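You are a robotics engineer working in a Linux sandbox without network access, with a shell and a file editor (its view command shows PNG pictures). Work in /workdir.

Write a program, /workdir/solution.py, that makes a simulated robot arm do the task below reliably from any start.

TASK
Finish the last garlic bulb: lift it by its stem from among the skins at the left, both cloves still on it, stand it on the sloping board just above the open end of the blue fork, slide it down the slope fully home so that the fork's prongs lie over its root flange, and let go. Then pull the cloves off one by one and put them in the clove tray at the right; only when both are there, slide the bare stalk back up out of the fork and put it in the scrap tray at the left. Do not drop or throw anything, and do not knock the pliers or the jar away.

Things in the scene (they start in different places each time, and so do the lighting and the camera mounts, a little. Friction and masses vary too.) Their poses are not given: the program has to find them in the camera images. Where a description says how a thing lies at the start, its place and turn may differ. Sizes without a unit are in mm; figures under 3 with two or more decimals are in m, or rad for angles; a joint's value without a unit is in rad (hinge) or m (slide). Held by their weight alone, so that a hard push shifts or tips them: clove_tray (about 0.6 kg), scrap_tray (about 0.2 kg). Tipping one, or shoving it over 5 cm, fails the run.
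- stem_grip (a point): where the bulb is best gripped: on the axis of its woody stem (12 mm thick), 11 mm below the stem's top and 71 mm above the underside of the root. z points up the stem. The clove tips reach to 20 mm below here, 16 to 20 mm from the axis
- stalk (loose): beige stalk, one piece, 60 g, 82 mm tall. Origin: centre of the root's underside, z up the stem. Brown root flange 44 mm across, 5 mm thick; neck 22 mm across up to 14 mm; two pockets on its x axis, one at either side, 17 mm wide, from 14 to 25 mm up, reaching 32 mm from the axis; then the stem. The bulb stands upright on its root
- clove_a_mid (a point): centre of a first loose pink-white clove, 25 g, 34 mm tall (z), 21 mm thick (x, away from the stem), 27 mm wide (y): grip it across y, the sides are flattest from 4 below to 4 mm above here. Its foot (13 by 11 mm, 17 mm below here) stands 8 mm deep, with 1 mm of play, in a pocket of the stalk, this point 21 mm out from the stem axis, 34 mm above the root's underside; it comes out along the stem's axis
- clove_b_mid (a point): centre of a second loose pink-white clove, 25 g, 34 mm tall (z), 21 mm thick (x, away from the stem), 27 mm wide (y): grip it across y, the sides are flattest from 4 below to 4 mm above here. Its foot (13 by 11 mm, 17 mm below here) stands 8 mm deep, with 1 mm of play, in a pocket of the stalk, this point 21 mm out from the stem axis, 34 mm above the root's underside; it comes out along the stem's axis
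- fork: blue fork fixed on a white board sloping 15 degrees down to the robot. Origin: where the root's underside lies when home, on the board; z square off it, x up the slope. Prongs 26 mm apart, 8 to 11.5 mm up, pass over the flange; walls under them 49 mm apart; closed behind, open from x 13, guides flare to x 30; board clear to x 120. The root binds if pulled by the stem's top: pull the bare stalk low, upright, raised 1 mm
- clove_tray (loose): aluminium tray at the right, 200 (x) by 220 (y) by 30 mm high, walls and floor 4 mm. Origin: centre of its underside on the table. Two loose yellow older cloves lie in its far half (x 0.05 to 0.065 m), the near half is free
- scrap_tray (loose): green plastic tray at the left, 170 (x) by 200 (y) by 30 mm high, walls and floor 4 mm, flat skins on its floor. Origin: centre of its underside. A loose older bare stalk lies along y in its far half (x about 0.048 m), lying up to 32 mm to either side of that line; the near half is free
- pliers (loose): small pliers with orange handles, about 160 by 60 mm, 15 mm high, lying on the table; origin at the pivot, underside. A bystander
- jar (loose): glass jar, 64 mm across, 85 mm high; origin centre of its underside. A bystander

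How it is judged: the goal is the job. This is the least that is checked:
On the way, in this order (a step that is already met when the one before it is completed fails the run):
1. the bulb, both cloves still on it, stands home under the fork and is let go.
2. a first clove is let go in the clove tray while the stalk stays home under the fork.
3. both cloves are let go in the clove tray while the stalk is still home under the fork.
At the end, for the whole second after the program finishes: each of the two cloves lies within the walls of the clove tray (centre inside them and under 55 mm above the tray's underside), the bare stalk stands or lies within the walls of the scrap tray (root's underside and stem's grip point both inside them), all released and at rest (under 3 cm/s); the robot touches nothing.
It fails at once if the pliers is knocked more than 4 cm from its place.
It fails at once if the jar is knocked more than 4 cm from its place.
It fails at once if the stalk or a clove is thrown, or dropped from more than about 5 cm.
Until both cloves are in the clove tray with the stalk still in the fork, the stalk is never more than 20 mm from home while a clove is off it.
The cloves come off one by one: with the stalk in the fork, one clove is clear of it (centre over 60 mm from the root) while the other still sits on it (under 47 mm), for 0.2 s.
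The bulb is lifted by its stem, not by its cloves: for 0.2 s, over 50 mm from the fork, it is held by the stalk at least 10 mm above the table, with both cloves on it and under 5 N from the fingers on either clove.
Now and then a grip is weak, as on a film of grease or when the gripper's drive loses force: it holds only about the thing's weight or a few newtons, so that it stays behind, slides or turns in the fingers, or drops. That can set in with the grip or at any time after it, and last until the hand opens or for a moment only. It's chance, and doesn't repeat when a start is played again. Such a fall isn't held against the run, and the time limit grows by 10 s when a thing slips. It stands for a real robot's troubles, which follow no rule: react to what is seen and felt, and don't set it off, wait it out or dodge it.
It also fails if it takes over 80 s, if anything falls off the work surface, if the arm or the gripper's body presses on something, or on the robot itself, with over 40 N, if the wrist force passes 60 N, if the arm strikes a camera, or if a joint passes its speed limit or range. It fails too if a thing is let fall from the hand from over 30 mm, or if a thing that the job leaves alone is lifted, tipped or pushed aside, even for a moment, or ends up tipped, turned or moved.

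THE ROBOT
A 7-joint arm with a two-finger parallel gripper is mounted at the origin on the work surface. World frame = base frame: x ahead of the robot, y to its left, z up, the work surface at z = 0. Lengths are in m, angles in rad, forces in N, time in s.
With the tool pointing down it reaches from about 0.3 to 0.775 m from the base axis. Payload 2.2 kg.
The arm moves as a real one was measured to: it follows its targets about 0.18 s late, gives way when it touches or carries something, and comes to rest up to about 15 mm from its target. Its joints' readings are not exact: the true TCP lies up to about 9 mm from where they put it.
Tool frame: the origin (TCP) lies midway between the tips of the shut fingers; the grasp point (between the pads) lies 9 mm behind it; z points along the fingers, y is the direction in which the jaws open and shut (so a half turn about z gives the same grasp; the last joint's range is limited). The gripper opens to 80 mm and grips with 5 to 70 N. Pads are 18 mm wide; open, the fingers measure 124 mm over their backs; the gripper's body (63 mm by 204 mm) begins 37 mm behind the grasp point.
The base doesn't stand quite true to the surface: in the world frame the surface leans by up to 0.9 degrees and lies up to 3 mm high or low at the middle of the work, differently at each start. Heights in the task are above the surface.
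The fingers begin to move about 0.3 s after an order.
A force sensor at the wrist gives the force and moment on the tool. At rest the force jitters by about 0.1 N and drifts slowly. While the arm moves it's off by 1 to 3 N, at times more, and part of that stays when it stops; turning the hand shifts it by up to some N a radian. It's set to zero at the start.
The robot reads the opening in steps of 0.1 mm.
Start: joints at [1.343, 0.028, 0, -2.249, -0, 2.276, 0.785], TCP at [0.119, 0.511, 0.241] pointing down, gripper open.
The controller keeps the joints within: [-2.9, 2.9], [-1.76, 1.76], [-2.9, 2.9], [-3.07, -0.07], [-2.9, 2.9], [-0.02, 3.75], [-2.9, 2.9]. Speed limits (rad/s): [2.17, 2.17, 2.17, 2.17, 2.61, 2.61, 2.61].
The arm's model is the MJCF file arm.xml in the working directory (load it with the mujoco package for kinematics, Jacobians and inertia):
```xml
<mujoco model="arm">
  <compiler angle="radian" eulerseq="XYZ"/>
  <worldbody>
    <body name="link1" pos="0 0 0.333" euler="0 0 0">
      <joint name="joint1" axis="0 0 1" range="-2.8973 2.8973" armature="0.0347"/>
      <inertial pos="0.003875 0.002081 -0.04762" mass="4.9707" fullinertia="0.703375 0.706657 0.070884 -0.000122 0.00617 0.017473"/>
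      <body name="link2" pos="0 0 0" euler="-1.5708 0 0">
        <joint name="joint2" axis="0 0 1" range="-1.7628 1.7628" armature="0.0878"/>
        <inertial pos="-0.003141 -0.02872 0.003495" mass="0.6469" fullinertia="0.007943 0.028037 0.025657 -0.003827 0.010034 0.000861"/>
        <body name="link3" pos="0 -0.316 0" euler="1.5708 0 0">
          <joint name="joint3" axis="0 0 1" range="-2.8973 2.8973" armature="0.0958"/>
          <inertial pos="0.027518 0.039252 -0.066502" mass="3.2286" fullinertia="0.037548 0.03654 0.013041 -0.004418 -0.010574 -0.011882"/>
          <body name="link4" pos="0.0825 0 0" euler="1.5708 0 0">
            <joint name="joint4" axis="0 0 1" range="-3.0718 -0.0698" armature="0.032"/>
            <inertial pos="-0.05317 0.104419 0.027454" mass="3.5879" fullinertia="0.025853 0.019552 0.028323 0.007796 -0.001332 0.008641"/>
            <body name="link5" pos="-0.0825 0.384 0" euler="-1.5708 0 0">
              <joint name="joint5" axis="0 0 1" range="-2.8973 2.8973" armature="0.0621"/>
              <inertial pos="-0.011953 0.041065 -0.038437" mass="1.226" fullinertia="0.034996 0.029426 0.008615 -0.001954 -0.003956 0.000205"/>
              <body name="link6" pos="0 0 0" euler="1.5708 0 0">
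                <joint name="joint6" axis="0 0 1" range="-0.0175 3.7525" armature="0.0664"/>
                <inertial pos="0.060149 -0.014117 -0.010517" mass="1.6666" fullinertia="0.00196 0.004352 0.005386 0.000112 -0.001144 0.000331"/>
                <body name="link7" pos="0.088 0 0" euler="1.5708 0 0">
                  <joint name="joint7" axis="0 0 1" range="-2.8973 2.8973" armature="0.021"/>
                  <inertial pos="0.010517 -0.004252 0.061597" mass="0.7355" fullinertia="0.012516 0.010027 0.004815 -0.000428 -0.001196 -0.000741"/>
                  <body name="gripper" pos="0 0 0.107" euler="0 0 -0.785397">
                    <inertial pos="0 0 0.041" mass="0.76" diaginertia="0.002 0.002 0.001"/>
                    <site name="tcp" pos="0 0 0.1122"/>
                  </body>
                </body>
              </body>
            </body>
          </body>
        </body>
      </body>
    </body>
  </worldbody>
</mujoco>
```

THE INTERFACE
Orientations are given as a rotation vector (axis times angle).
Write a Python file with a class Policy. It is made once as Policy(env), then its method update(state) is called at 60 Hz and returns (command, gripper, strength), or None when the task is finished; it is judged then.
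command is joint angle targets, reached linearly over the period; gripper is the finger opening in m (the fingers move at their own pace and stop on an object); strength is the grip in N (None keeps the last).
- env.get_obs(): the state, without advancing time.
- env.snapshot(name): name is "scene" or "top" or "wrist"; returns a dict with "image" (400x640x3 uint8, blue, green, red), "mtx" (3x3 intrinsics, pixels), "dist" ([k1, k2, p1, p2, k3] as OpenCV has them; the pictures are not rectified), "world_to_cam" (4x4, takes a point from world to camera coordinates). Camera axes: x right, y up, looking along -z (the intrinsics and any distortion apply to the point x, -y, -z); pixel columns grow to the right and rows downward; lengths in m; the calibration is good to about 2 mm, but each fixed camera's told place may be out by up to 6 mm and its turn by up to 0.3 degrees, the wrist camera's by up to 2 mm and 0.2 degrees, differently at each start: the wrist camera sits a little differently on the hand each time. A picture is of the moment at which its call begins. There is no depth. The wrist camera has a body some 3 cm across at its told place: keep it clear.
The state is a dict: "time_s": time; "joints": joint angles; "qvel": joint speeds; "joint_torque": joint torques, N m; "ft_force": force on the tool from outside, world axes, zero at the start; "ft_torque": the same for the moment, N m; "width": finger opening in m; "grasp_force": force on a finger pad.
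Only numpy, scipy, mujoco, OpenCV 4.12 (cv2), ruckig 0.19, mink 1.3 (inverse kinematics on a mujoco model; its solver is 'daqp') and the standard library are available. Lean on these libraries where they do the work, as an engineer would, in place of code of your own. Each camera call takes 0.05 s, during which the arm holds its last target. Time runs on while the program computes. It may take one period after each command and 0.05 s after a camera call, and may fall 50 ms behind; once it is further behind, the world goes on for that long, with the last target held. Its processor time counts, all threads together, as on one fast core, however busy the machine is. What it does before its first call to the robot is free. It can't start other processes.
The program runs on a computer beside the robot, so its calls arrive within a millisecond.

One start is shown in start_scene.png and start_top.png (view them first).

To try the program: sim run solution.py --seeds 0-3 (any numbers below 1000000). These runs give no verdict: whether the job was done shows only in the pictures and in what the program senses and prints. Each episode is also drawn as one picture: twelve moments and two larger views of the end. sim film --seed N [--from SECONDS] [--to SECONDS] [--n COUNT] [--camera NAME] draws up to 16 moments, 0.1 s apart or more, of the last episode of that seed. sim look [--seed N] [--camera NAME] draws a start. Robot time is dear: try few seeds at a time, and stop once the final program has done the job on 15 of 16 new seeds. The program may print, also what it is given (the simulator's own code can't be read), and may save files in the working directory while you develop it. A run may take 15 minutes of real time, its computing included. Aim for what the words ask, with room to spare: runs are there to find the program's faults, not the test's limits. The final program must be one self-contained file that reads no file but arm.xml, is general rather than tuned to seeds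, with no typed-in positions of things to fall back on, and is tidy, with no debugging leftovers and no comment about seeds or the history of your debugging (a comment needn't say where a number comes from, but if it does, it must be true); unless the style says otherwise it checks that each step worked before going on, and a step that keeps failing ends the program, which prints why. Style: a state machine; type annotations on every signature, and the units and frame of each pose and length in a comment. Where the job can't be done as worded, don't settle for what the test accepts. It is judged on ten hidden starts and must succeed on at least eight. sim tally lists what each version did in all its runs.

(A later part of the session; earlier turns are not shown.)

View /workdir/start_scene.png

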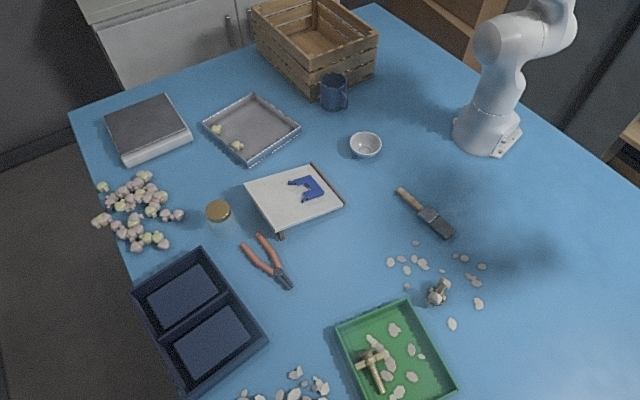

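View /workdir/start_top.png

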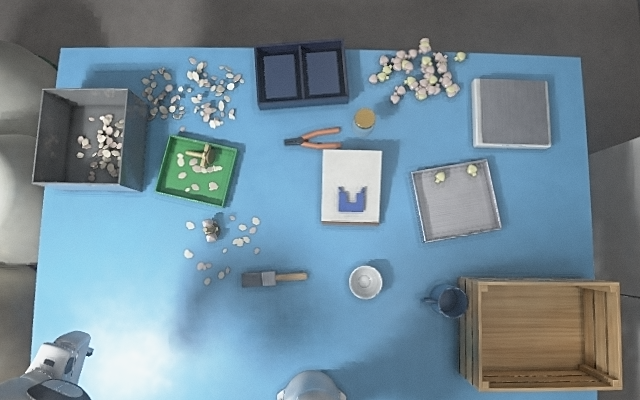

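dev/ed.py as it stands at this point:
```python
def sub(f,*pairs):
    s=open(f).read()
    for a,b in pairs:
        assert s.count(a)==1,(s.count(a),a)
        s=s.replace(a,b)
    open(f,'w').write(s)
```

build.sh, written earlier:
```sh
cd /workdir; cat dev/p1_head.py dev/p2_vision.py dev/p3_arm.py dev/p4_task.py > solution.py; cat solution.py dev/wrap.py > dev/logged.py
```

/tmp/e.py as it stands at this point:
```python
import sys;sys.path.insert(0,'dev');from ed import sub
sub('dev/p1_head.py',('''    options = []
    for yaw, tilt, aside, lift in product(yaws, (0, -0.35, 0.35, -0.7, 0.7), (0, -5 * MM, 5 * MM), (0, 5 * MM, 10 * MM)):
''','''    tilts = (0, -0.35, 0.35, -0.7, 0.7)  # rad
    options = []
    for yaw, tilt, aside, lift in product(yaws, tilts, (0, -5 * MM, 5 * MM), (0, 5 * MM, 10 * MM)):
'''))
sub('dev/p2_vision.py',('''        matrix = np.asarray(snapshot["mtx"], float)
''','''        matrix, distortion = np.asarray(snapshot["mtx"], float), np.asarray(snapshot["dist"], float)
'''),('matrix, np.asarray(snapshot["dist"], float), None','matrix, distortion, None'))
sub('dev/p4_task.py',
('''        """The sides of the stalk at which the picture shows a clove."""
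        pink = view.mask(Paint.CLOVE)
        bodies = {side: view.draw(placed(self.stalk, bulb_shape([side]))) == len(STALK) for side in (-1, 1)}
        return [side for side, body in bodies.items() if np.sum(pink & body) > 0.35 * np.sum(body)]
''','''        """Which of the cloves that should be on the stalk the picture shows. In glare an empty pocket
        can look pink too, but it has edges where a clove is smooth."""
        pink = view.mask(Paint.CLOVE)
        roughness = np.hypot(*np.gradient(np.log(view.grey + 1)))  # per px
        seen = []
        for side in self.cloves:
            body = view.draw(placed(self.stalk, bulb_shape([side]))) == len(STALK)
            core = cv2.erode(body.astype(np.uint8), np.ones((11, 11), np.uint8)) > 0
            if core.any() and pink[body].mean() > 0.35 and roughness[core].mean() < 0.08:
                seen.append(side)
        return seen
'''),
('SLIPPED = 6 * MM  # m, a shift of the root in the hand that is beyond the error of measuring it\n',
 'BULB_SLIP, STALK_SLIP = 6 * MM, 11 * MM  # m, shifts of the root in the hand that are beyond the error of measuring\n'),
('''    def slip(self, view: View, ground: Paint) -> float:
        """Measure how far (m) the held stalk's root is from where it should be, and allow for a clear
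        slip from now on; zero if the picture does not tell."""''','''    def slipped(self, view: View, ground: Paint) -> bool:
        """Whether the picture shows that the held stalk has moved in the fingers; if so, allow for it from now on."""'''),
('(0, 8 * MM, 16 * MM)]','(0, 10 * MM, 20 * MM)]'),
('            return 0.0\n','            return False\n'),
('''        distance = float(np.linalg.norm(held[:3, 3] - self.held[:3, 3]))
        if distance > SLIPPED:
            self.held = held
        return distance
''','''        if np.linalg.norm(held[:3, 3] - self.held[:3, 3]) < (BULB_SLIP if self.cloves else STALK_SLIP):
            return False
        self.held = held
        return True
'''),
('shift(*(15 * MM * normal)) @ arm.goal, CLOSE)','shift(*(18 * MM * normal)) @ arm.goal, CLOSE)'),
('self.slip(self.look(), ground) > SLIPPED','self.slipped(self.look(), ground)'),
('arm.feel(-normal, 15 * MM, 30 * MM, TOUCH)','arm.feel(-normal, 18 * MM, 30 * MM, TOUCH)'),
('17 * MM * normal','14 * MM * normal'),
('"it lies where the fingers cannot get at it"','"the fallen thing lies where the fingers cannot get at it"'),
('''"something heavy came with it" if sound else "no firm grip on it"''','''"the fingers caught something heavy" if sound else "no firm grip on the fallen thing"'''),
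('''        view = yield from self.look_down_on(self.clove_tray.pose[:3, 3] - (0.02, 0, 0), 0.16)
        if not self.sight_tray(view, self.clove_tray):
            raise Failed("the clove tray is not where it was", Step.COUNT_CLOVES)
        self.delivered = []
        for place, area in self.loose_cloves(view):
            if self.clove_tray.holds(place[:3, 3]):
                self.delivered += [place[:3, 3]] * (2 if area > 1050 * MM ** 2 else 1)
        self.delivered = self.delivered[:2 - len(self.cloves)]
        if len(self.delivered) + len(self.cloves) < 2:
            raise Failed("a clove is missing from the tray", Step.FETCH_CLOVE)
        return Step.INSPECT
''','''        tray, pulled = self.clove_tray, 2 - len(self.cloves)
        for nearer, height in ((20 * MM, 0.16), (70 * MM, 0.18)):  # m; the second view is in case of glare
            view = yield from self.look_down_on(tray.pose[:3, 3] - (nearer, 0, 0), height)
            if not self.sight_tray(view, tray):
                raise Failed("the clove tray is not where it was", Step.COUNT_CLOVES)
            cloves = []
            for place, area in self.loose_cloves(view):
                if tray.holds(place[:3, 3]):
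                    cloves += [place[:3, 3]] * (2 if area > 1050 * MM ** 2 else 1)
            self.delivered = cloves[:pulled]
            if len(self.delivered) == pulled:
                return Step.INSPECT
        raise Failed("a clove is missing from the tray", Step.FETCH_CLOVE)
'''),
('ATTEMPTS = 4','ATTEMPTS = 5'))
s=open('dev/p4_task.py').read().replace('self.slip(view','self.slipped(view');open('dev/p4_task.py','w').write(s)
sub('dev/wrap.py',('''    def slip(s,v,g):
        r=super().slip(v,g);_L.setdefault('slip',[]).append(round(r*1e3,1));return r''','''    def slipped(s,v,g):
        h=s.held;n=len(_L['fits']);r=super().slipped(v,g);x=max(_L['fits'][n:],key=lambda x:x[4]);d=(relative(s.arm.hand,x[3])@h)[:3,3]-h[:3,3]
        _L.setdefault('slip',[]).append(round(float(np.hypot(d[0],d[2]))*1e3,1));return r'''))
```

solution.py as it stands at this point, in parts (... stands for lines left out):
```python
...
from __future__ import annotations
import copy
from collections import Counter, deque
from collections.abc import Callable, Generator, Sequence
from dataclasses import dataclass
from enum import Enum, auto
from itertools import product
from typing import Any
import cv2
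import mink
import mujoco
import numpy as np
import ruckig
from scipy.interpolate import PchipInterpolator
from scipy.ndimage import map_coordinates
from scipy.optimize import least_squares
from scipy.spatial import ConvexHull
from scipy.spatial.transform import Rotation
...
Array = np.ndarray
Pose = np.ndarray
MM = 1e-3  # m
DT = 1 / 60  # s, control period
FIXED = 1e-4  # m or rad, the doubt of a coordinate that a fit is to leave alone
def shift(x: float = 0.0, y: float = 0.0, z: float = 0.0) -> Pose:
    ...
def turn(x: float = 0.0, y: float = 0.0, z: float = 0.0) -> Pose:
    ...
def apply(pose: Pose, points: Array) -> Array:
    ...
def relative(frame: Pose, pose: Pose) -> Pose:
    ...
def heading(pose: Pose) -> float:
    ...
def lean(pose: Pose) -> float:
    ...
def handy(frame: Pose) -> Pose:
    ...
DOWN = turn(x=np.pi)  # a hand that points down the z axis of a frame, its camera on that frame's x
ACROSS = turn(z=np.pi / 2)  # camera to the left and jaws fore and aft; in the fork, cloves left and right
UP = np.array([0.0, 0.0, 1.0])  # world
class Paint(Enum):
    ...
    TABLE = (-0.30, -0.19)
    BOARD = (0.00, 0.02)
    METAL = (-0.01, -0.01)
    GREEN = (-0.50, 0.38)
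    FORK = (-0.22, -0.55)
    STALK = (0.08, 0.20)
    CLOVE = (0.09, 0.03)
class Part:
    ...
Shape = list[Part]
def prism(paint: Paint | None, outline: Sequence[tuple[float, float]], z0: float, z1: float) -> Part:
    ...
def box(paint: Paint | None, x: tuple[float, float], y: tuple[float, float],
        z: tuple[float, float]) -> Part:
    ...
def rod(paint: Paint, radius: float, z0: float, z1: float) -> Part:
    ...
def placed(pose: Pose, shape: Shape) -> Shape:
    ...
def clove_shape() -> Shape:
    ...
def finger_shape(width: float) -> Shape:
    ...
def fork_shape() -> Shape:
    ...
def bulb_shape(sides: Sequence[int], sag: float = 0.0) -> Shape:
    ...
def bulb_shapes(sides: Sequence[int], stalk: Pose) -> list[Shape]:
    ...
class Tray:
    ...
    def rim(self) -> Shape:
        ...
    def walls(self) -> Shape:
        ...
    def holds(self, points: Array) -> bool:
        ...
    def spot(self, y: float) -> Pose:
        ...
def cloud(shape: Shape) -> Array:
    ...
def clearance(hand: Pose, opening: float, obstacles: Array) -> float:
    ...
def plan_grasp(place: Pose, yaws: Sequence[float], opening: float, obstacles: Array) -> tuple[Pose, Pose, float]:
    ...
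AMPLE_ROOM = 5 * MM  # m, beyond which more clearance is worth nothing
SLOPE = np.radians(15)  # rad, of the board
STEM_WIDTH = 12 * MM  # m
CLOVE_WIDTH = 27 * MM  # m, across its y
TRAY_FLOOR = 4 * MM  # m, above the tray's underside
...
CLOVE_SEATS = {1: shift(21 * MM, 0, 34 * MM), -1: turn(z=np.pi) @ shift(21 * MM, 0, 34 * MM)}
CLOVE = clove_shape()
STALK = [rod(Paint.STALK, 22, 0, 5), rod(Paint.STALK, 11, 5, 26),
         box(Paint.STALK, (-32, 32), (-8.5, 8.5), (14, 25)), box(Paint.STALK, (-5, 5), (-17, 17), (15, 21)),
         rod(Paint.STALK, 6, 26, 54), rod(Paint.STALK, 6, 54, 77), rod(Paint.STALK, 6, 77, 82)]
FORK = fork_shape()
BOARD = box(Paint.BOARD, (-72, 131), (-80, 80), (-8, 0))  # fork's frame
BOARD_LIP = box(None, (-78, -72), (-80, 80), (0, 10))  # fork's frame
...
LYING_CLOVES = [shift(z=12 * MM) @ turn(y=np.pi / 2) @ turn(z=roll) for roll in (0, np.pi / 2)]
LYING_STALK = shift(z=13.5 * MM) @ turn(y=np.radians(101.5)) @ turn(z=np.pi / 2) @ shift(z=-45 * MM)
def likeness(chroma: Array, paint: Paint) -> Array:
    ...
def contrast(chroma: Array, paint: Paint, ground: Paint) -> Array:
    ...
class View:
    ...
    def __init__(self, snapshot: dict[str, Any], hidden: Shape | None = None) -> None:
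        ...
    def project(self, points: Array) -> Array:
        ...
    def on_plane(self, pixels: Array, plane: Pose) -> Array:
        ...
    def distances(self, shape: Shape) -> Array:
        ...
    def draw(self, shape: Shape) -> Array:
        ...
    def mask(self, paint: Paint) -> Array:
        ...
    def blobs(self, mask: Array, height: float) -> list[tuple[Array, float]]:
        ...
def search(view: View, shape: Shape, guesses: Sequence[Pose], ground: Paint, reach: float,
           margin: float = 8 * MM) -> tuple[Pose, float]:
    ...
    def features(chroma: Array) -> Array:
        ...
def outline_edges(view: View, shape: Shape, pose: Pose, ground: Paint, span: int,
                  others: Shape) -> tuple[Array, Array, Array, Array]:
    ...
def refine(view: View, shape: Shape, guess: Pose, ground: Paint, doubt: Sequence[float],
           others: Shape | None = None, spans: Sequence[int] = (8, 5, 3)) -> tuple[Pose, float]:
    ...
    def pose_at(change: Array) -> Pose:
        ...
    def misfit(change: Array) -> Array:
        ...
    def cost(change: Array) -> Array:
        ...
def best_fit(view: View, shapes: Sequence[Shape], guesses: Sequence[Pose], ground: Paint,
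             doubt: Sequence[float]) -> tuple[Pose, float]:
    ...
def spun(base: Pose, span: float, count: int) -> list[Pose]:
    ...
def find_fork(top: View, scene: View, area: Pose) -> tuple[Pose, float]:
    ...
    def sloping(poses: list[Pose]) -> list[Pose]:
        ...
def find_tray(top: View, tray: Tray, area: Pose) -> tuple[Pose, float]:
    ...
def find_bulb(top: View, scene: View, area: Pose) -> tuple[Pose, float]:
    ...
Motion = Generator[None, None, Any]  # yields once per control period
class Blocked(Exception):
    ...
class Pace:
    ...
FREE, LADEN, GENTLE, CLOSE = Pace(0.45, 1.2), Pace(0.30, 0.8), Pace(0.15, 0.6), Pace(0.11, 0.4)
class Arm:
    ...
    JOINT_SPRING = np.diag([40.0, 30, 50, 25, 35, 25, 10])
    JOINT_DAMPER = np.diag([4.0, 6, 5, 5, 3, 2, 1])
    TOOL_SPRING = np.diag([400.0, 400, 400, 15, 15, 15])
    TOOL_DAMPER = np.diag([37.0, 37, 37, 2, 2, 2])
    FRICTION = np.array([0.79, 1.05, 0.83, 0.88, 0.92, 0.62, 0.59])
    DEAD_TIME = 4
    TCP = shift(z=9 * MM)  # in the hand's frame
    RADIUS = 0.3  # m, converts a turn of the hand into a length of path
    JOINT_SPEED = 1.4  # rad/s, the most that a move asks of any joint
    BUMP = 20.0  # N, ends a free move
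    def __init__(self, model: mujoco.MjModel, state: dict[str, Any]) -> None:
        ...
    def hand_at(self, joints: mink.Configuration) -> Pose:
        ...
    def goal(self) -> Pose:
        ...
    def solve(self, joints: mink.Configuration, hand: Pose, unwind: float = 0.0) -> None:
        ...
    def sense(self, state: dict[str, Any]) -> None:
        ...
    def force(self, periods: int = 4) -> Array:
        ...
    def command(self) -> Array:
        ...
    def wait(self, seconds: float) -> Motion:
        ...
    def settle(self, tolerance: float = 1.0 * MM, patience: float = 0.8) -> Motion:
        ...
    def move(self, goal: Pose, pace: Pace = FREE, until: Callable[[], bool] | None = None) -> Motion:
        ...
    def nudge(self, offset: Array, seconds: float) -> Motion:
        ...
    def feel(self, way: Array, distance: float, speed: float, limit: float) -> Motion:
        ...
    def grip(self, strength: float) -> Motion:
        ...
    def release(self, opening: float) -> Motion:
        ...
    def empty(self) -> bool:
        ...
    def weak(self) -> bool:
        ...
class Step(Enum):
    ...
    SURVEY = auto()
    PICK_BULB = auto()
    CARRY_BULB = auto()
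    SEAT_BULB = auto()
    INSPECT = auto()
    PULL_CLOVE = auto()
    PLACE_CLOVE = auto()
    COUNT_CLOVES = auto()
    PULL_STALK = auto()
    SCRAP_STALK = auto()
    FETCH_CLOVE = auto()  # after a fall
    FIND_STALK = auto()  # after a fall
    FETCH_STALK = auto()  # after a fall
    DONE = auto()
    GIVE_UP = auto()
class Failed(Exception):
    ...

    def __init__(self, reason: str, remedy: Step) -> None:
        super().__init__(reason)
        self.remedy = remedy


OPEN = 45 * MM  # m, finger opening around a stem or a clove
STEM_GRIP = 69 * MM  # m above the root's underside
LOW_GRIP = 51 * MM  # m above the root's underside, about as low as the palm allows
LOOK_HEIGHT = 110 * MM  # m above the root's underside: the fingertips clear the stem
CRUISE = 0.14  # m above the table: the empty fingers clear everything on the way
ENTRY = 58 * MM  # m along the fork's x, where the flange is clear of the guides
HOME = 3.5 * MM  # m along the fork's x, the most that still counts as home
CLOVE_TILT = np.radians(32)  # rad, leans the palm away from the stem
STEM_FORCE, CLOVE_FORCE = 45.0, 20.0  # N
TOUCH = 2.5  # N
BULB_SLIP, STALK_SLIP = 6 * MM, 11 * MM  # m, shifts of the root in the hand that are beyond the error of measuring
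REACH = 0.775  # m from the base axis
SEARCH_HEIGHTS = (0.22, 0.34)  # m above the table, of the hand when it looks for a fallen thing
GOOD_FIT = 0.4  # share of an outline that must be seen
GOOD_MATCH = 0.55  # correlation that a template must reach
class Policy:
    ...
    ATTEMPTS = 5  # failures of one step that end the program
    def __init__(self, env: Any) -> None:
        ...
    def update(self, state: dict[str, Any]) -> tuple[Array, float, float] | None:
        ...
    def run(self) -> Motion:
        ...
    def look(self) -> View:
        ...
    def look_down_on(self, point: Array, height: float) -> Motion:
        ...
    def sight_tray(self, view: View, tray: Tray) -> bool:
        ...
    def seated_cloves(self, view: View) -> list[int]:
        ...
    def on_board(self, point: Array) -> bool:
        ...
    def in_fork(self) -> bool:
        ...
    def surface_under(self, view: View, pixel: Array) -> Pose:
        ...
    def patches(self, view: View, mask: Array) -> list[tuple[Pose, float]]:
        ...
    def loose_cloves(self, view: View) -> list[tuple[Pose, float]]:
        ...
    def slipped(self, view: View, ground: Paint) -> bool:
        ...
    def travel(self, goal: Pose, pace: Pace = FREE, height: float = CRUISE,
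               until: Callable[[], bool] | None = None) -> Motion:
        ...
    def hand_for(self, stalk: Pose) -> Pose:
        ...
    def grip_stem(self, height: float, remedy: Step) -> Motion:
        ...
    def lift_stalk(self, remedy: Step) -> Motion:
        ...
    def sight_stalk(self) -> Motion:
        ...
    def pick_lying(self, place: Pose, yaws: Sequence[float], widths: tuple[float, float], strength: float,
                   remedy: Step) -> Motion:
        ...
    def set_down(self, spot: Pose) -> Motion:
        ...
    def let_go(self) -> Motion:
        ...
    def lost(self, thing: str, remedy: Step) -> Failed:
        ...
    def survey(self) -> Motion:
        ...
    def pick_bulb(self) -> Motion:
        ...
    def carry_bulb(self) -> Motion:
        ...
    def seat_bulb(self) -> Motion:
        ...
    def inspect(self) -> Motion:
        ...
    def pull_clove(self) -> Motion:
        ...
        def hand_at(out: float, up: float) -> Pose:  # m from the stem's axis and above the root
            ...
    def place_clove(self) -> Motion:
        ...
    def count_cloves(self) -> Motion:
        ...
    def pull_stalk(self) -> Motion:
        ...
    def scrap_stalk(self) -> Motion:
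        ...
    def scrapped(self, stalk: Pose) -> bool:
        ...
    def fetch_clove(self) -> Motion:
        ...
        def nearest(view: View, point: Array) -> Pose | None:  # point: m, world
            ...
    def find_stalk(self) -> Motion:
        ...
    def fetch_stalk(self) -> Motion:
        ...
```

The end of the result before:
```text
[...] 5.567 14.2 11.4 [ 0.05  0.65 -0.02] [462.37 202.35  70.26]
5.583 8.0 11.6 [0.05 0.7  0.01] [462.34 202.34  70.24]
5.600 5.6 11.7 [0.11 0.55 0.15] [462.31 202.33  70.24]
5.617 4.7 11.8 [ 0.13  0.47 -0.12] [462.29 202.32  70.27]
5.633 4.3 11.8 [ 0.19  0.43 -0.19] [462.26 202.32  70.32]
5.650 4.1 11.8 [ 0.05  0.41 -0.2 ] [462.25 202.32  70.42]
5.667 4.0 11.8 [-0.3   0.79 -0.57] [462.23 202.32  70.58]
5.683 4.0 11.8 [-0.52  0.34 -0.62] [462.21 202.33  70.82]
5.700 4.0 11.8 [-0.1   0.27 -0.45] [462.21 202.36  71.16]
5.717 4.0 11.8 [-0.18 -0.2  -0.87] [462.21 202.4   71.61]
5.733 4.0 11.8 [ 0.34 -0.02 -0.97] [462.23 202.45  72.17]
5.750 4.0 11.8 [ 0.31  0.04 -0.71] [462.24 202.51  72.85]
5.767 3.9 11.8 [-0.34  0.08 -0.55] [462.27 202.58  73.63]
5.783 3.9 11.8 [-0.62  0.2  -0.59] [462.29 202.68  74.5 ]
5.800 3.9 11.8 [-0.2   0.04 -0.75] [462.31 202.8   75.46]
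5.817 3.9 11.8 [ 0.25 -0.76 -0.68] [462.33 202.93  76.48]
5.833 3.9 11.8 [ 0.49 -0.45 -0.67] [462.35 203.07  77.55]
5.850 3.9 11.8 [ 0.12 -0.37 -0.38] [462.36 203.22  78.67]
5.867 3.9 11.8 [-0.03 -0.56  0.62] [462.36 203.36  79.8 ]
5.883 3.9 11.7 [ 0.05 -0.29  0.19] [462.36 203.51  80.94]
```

```bash
cd /workdir && python - <<'E'
import sys;sys.path.insert(0,'dev');from ed import sub
sub('dev/p4_task.py',("STEM_GRIP = 69 * MM  # m above the root's underside","STEM_GRIP = 64 * MM  # m above the root's underside: fingertips just over the clove tips, stem to spare if it slips"))
E
sh dev/build.sh; awk 'length>120' solution.py; python - <<'E'
import ast,re
src=open('solution.py').read();t=ast.parse(src)
for n in ast.walk(t):
    if isinstance(n,ast.FunctionDef):
        if n.returns is None or any(a.annotation is None and a.arg!='self' for a in n.args.args): print('annot',n.name)
        if len(re.findall(r'\b'+n.name+r'\b',src))==1 and n.name.upper() not in src: print('unused',n.name)
for w in set(re.findall(r'\b[A-Z_]{3,}\b',src)):
    if len(re.findall(r'\b'+w+r'\b',src))==1: print('once',w)
print(re.findall(r'(?i)seed|debug|pickle|open\(',src))
E
md5sum solution.py; sim run solution.py --seeds 100-103
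```

```text
once TM_CCOEFF_NORMED
once INTER_LINEAR
once CC_STAT_AREA
once BORDER_REPLICATE
once MORPH_OPEN
[]
222c007ee035a07e23a8c9632473fe55  solution.py
seed 100: ran (52.6 s, 0.83 s of it while the program computed)
  peaks (forces smoothed over 0.04 s; joint_speed as a share of its limit): {'wrist_N': 5.02, 'joint_speed': 0.57}
  printed:
    Done: both cloves are in the clove tray and the stalk is in the scrap tray.
seed 101: ran (55.63 s, 0.95 s of it while the program computed)
  peaks (forces smoothed over 0.04 s; joint_speed as a share of its limit): {'wrist_N': 6.58, 'joint_speed': 0.68}
  printed:
    Done: both cloves are in the clove tray and the stalk is in the scrap tray.
seed 102: ran (54.28 s, 0.93 s of it while the program computed)
  peaks (forces smoothed over 0.04 s; joint_speed as a share of its limit): {'wrist_N': 6.13, 'joint_speed': 0.58}
  printed:
    Done: both cloves are in the clove tray and the stalk is in the scrap tray.
seed 103: ran (60.56 s, 0.84 s of it while the program computed)
  peaks (forces smoothed over 0.04 s; joint_speed as a share of its limit): {'wrist_N': 6.04, 'joint_speed': 0.56}
  printed:
    8.4 s: PICK_BULB failed: the stem is not held firmly
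    Done: both cloves are in the clove tray and the stalk is in the scrap tray.
seed 100 drawn, picture: /workdir/pics/film_35_100.png
seed 101 drawn, picture: /workdir/pics/film_35_101.png
seed 102 drawn, picture: /workdir/pics/film_35_102.png
seed 103 drawn, picture: /workdir/pics/film_35_103.png
4 run
```

```bash
cd /workdir && cat > dev/ends.py <<'E'
import sys,glob,cv2,numpy as np,os
ims=[]
for s in sys.argv[1:]:
    f=max(glob.glob(f'pics/film_*_{s}.png'),key=os.path.getmtime);im=cv2.imread(f)[675:].copy()
    top=cv2.resize(im[110:380,740:1140],(667,450));im=np.hstack([im[:,60:560],top]);cv2.putText(im,s,(5,60),0,1,(0,0,255),2);ims.append(im)
while len(ims)%2: ims.append(ims[0]*0)
cv2.imwrite('pics/e.png',np.vstack([np.hstack(ims[i:i+2]) for i in range(0,len(ims),2)]))
E
python dev/ends.py 100 101 102 103
```

View /workdir/pics/e.png

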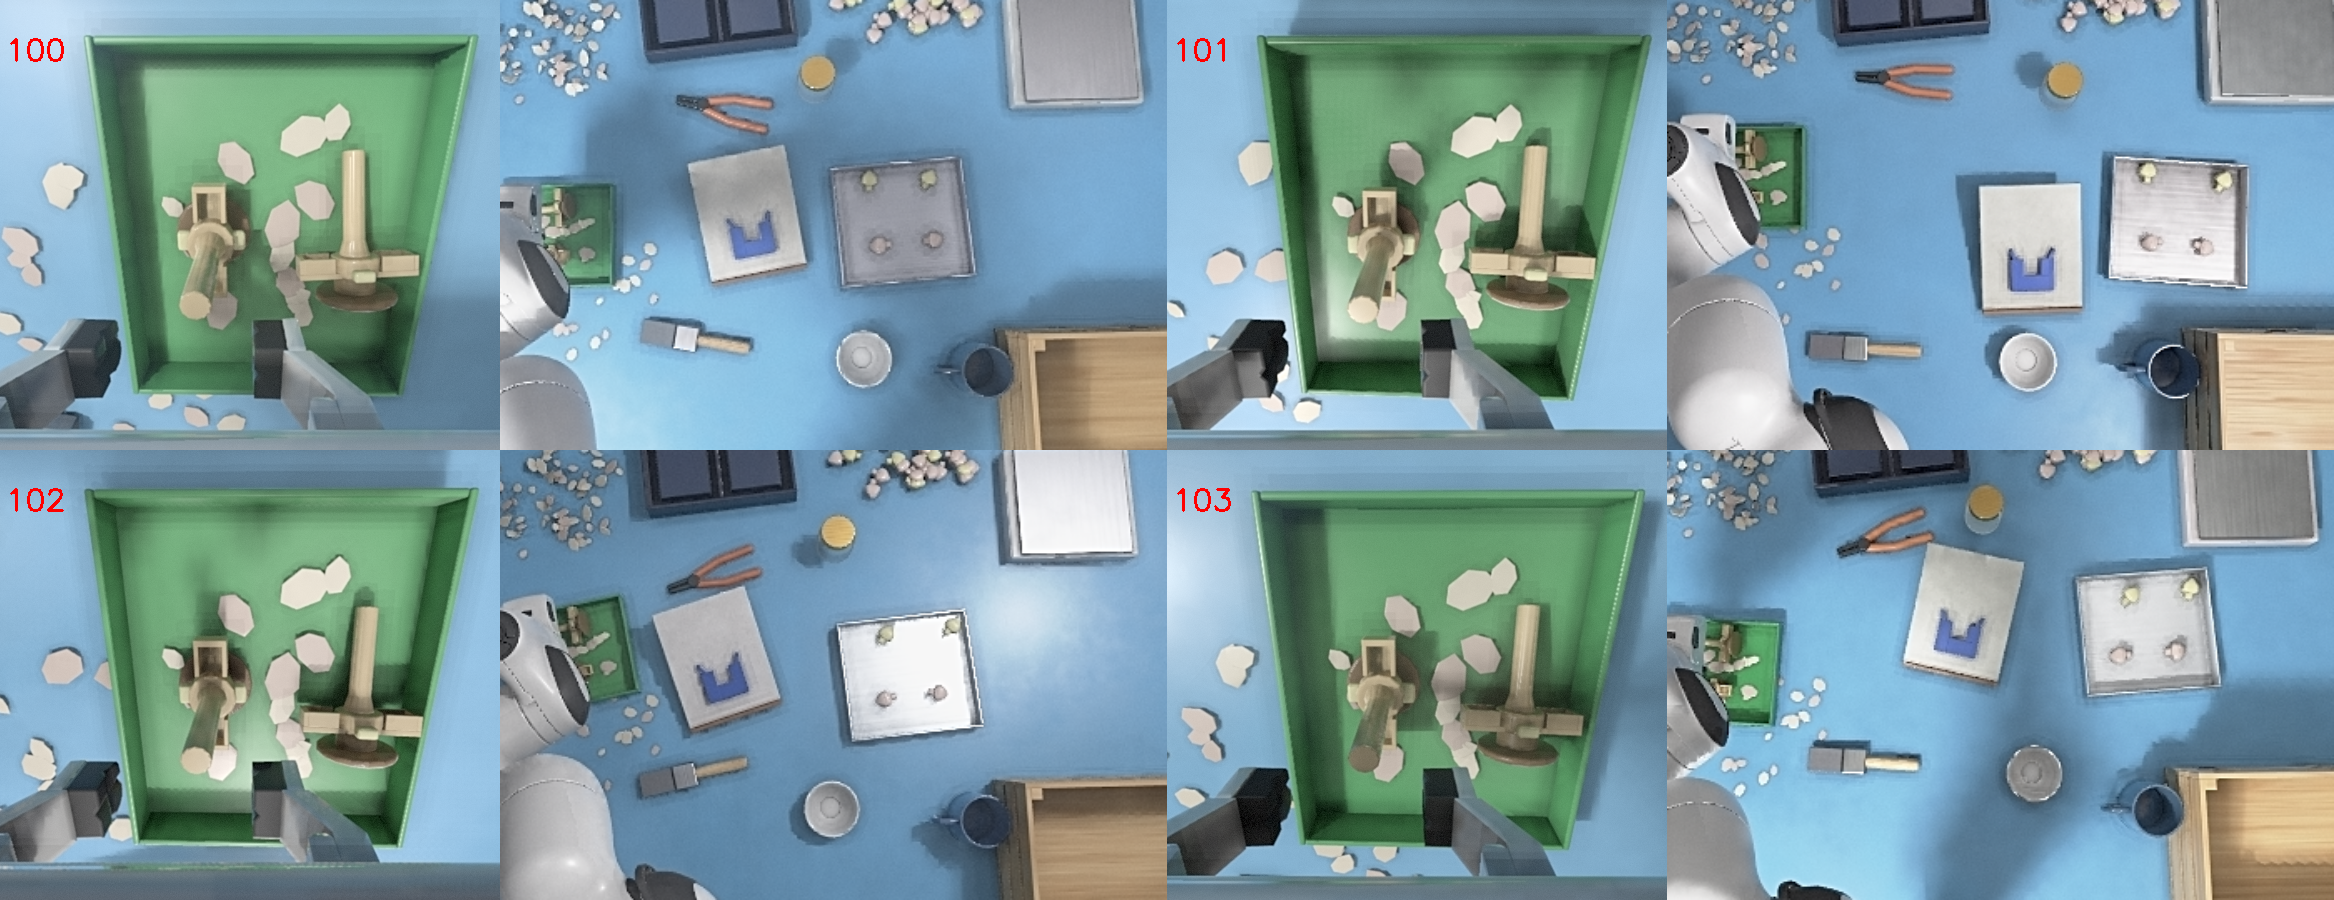

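```bash
cd /workdir && sim run solution.py --seeds 104-107 | grep -v drawn; python dev/ends.py 104 105 106 107
```

View /workdir/pics/e.png

```text
seed 104: ran (54.88 s, 0.95 s of it while the program computed)
  peaks (forces smoothed over 0.04 s; joint_speed as a share of its limit): {'wrist_N': 4.45, 'joint_speed': 0.57}
  printed:
    Done: both cloves are in the clove tray and the stalk is in the scrap tray.
seed 105: ran (54.42 s, 0.93 s of it while the program computed)
  peaks (forces smoothed over 0.04 s; joint_speed as a share of its limit): {'wrist_N': 6.05, 'joint_speed': 0.56}
  printed:
    Done: both cloves are in the clove tray and the stalk is in the scrap tray.
seed 106: ran (53.48 s, 0.88 s of it while the program computed)
  peaks (forces smoothed over 0.04 s; joint_speed as a share of its limit): {'wrist_N': 5.11, 'joint_speed': 0.57}
  printed:
    Done: both cloves are in the clove tray and the stalk is in the scrap tray.
seed 107: ran (54.14 s, 0.82 s of it while the program computed)
  peaks (forces smoothed over 0.04 s; joint_speed as a share of its limit): {'wrist_N': 4.99, 'joint_speed': 0.58}
  printed:
    Done: both cloves are in the clove tray and the stalk is in the scrap tray.
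4 run
```

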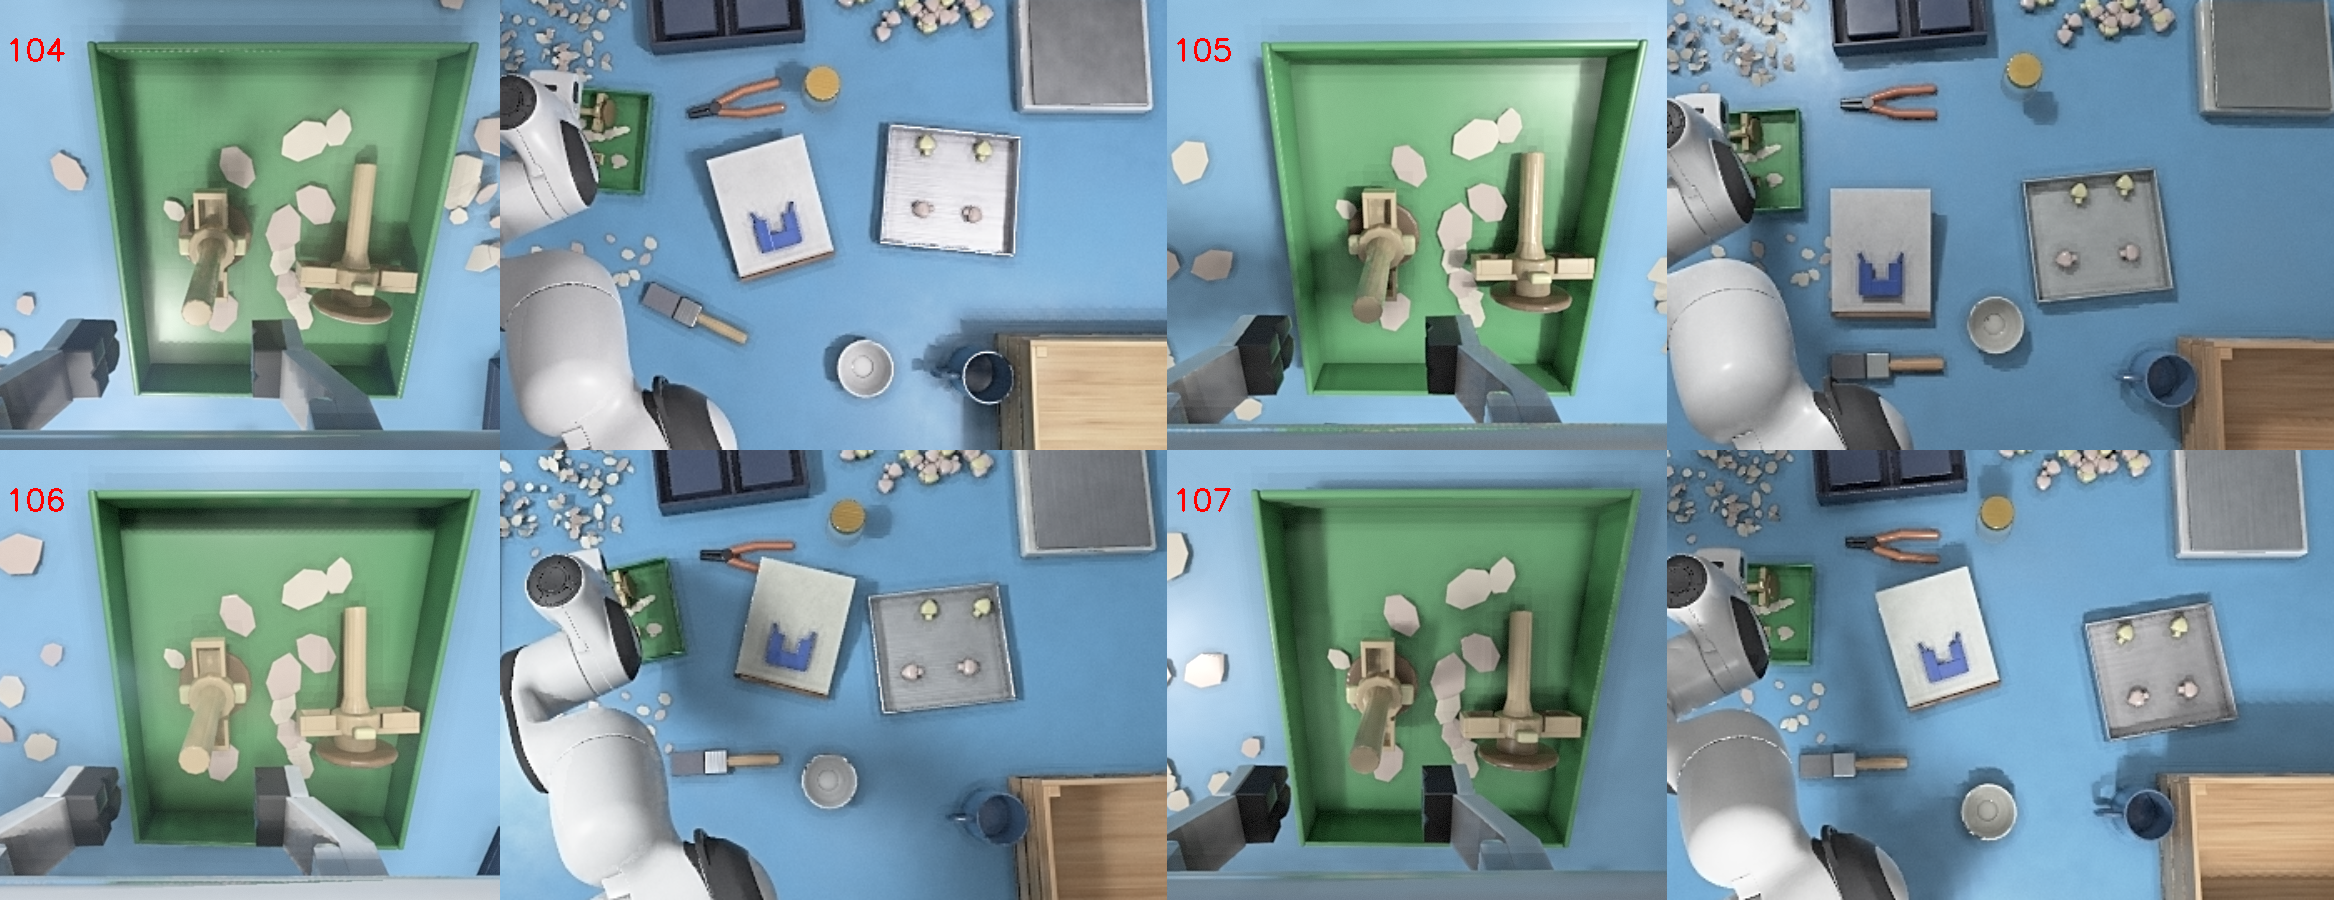

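```bash
cd /workdir && sim run solution.py --seeds 108-111 | grep -v drawn; python dev/ends.py 108 109 110 111
```

View /workdir/pics/e.png

```text
seed 108: ran (54.57 s, 1.0 s of it while the program computed)
  peaks (forces smoothed over 0.04 s; joint_speed as a share of its limit): {'wrist_N': 6.54, 'joint_speed': 0.6}
  printed:
    Done: both cloves are in the clove tray and the stalk is in the scrap tray.
seed 109: ran (54.96 s, 0.89 s of it while the program computed)
  peaks (forces smoothed over 0.04 s; joint_speed as a share of its limit): {'wrist_N': 6.26, 'joint_speed': 0.59}
  printed:
    Done: both cloves are in the clove tray and the stalk is in the scrap tray.
seed 110: ran (55.78 s, 0.97 s of it while the program computed)
  peaks (forces smoothed over 0.04 s; joint_speed as a share of its limit): {'wrist_N': 9.2, 'joint_speed': 0.57}
  printed:
    Done: both cloves are in the clove tray and the stalk is in the scrap tray.
seed 111: ran (55.28 s, 0.99 s of it while the program computed)
  peaks (forces smoothed over 0.04 s; joint_speed as a share of its limit): {'wrist_N': 5.51, 'joint_speed': 0.58}
  printed:
    Done: both cloves are in the clove tray and the stalk is in the scrap tray.
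4 run
```

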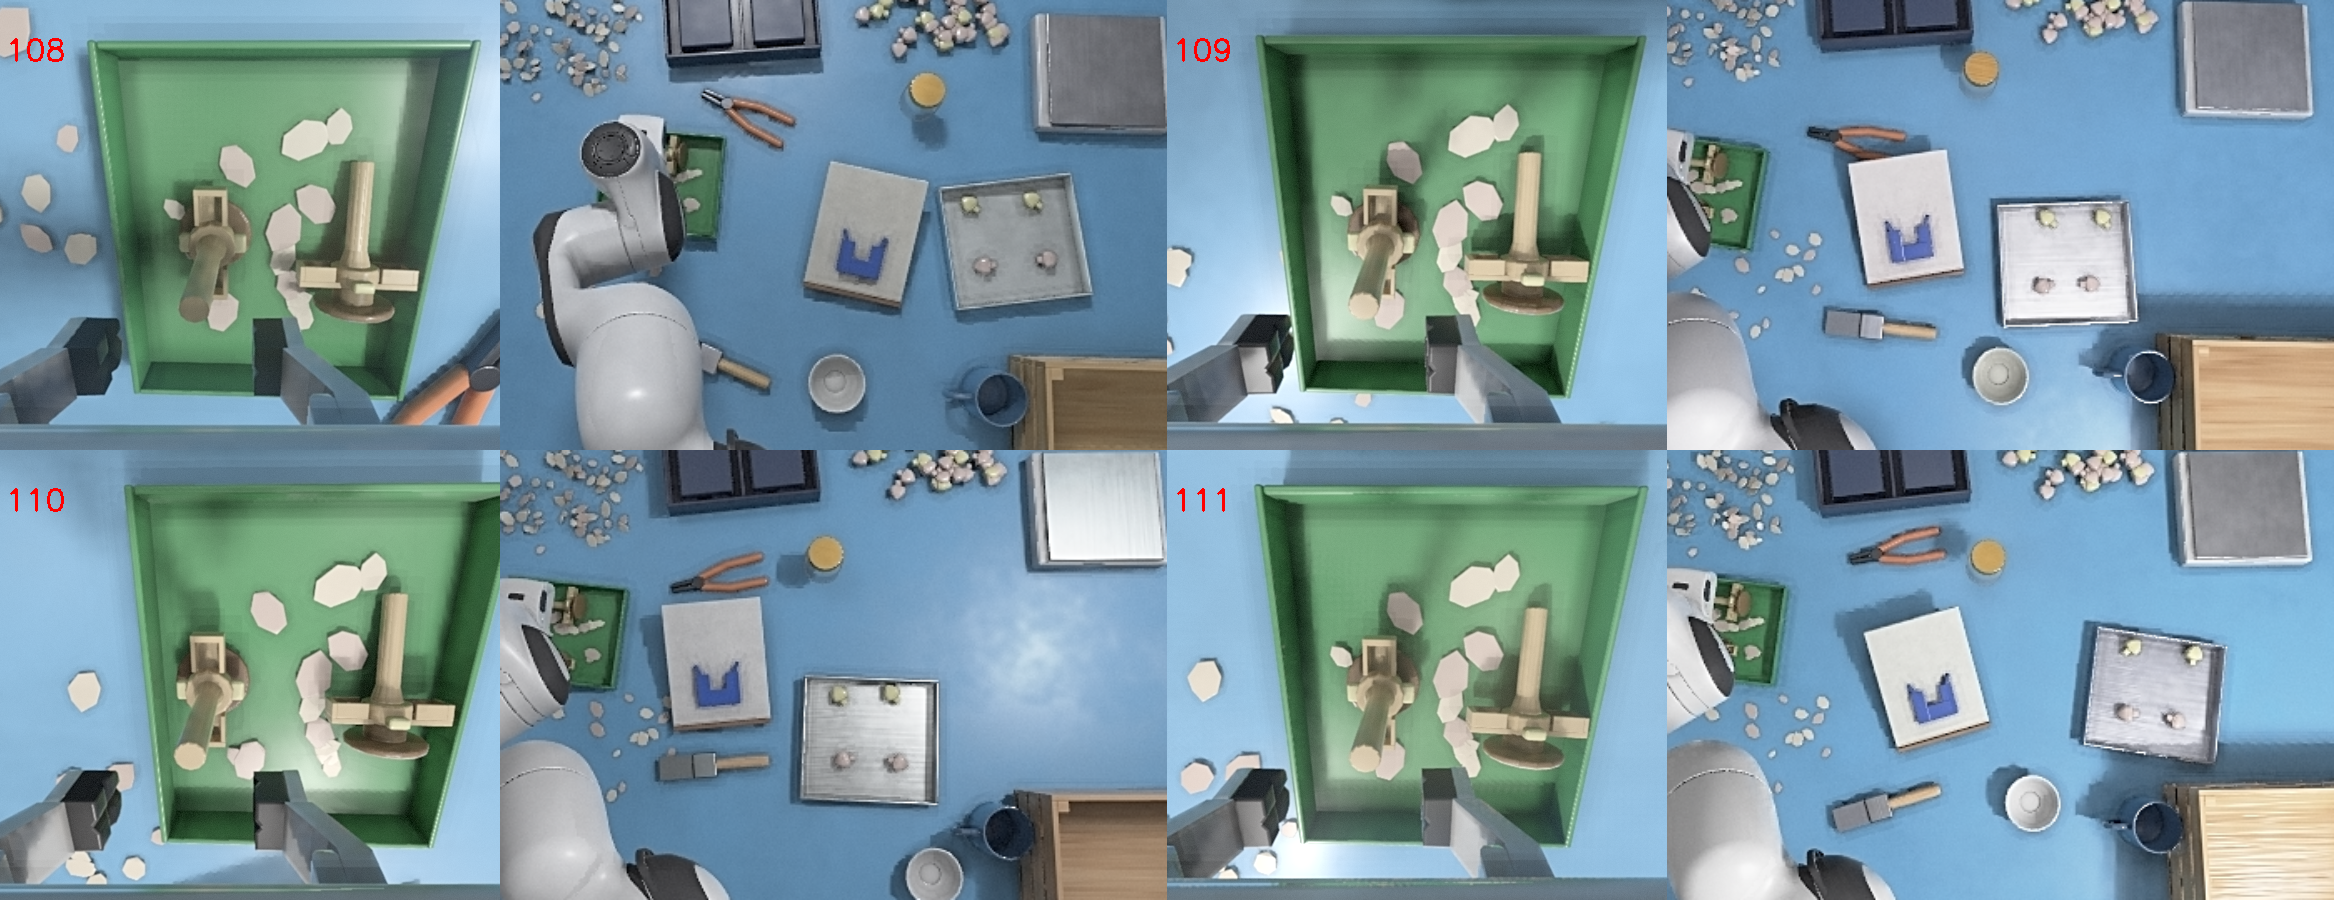

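```bash
cd /workdir && sim film --seed 110 --from 44 --to 55.5 --n 16 --camera wrist; sim tally | tail -2
```

```text
picture: /workdir/pics/part_2_110.png
version 15, dev/logged.py: 4 runs, on seeds 20-23; peak wrist force 7 N, highest fall 2 mm, largest shift of a thing to be left alone 0 mm
version 16, solution.py as it stands: 12 runs, on seeds 100-111; peak wrist force 9 N, highest fall 3 mm, largest shift of a thing to be left alone 0 mm
```

View /workdir/pics/part_2_110.png

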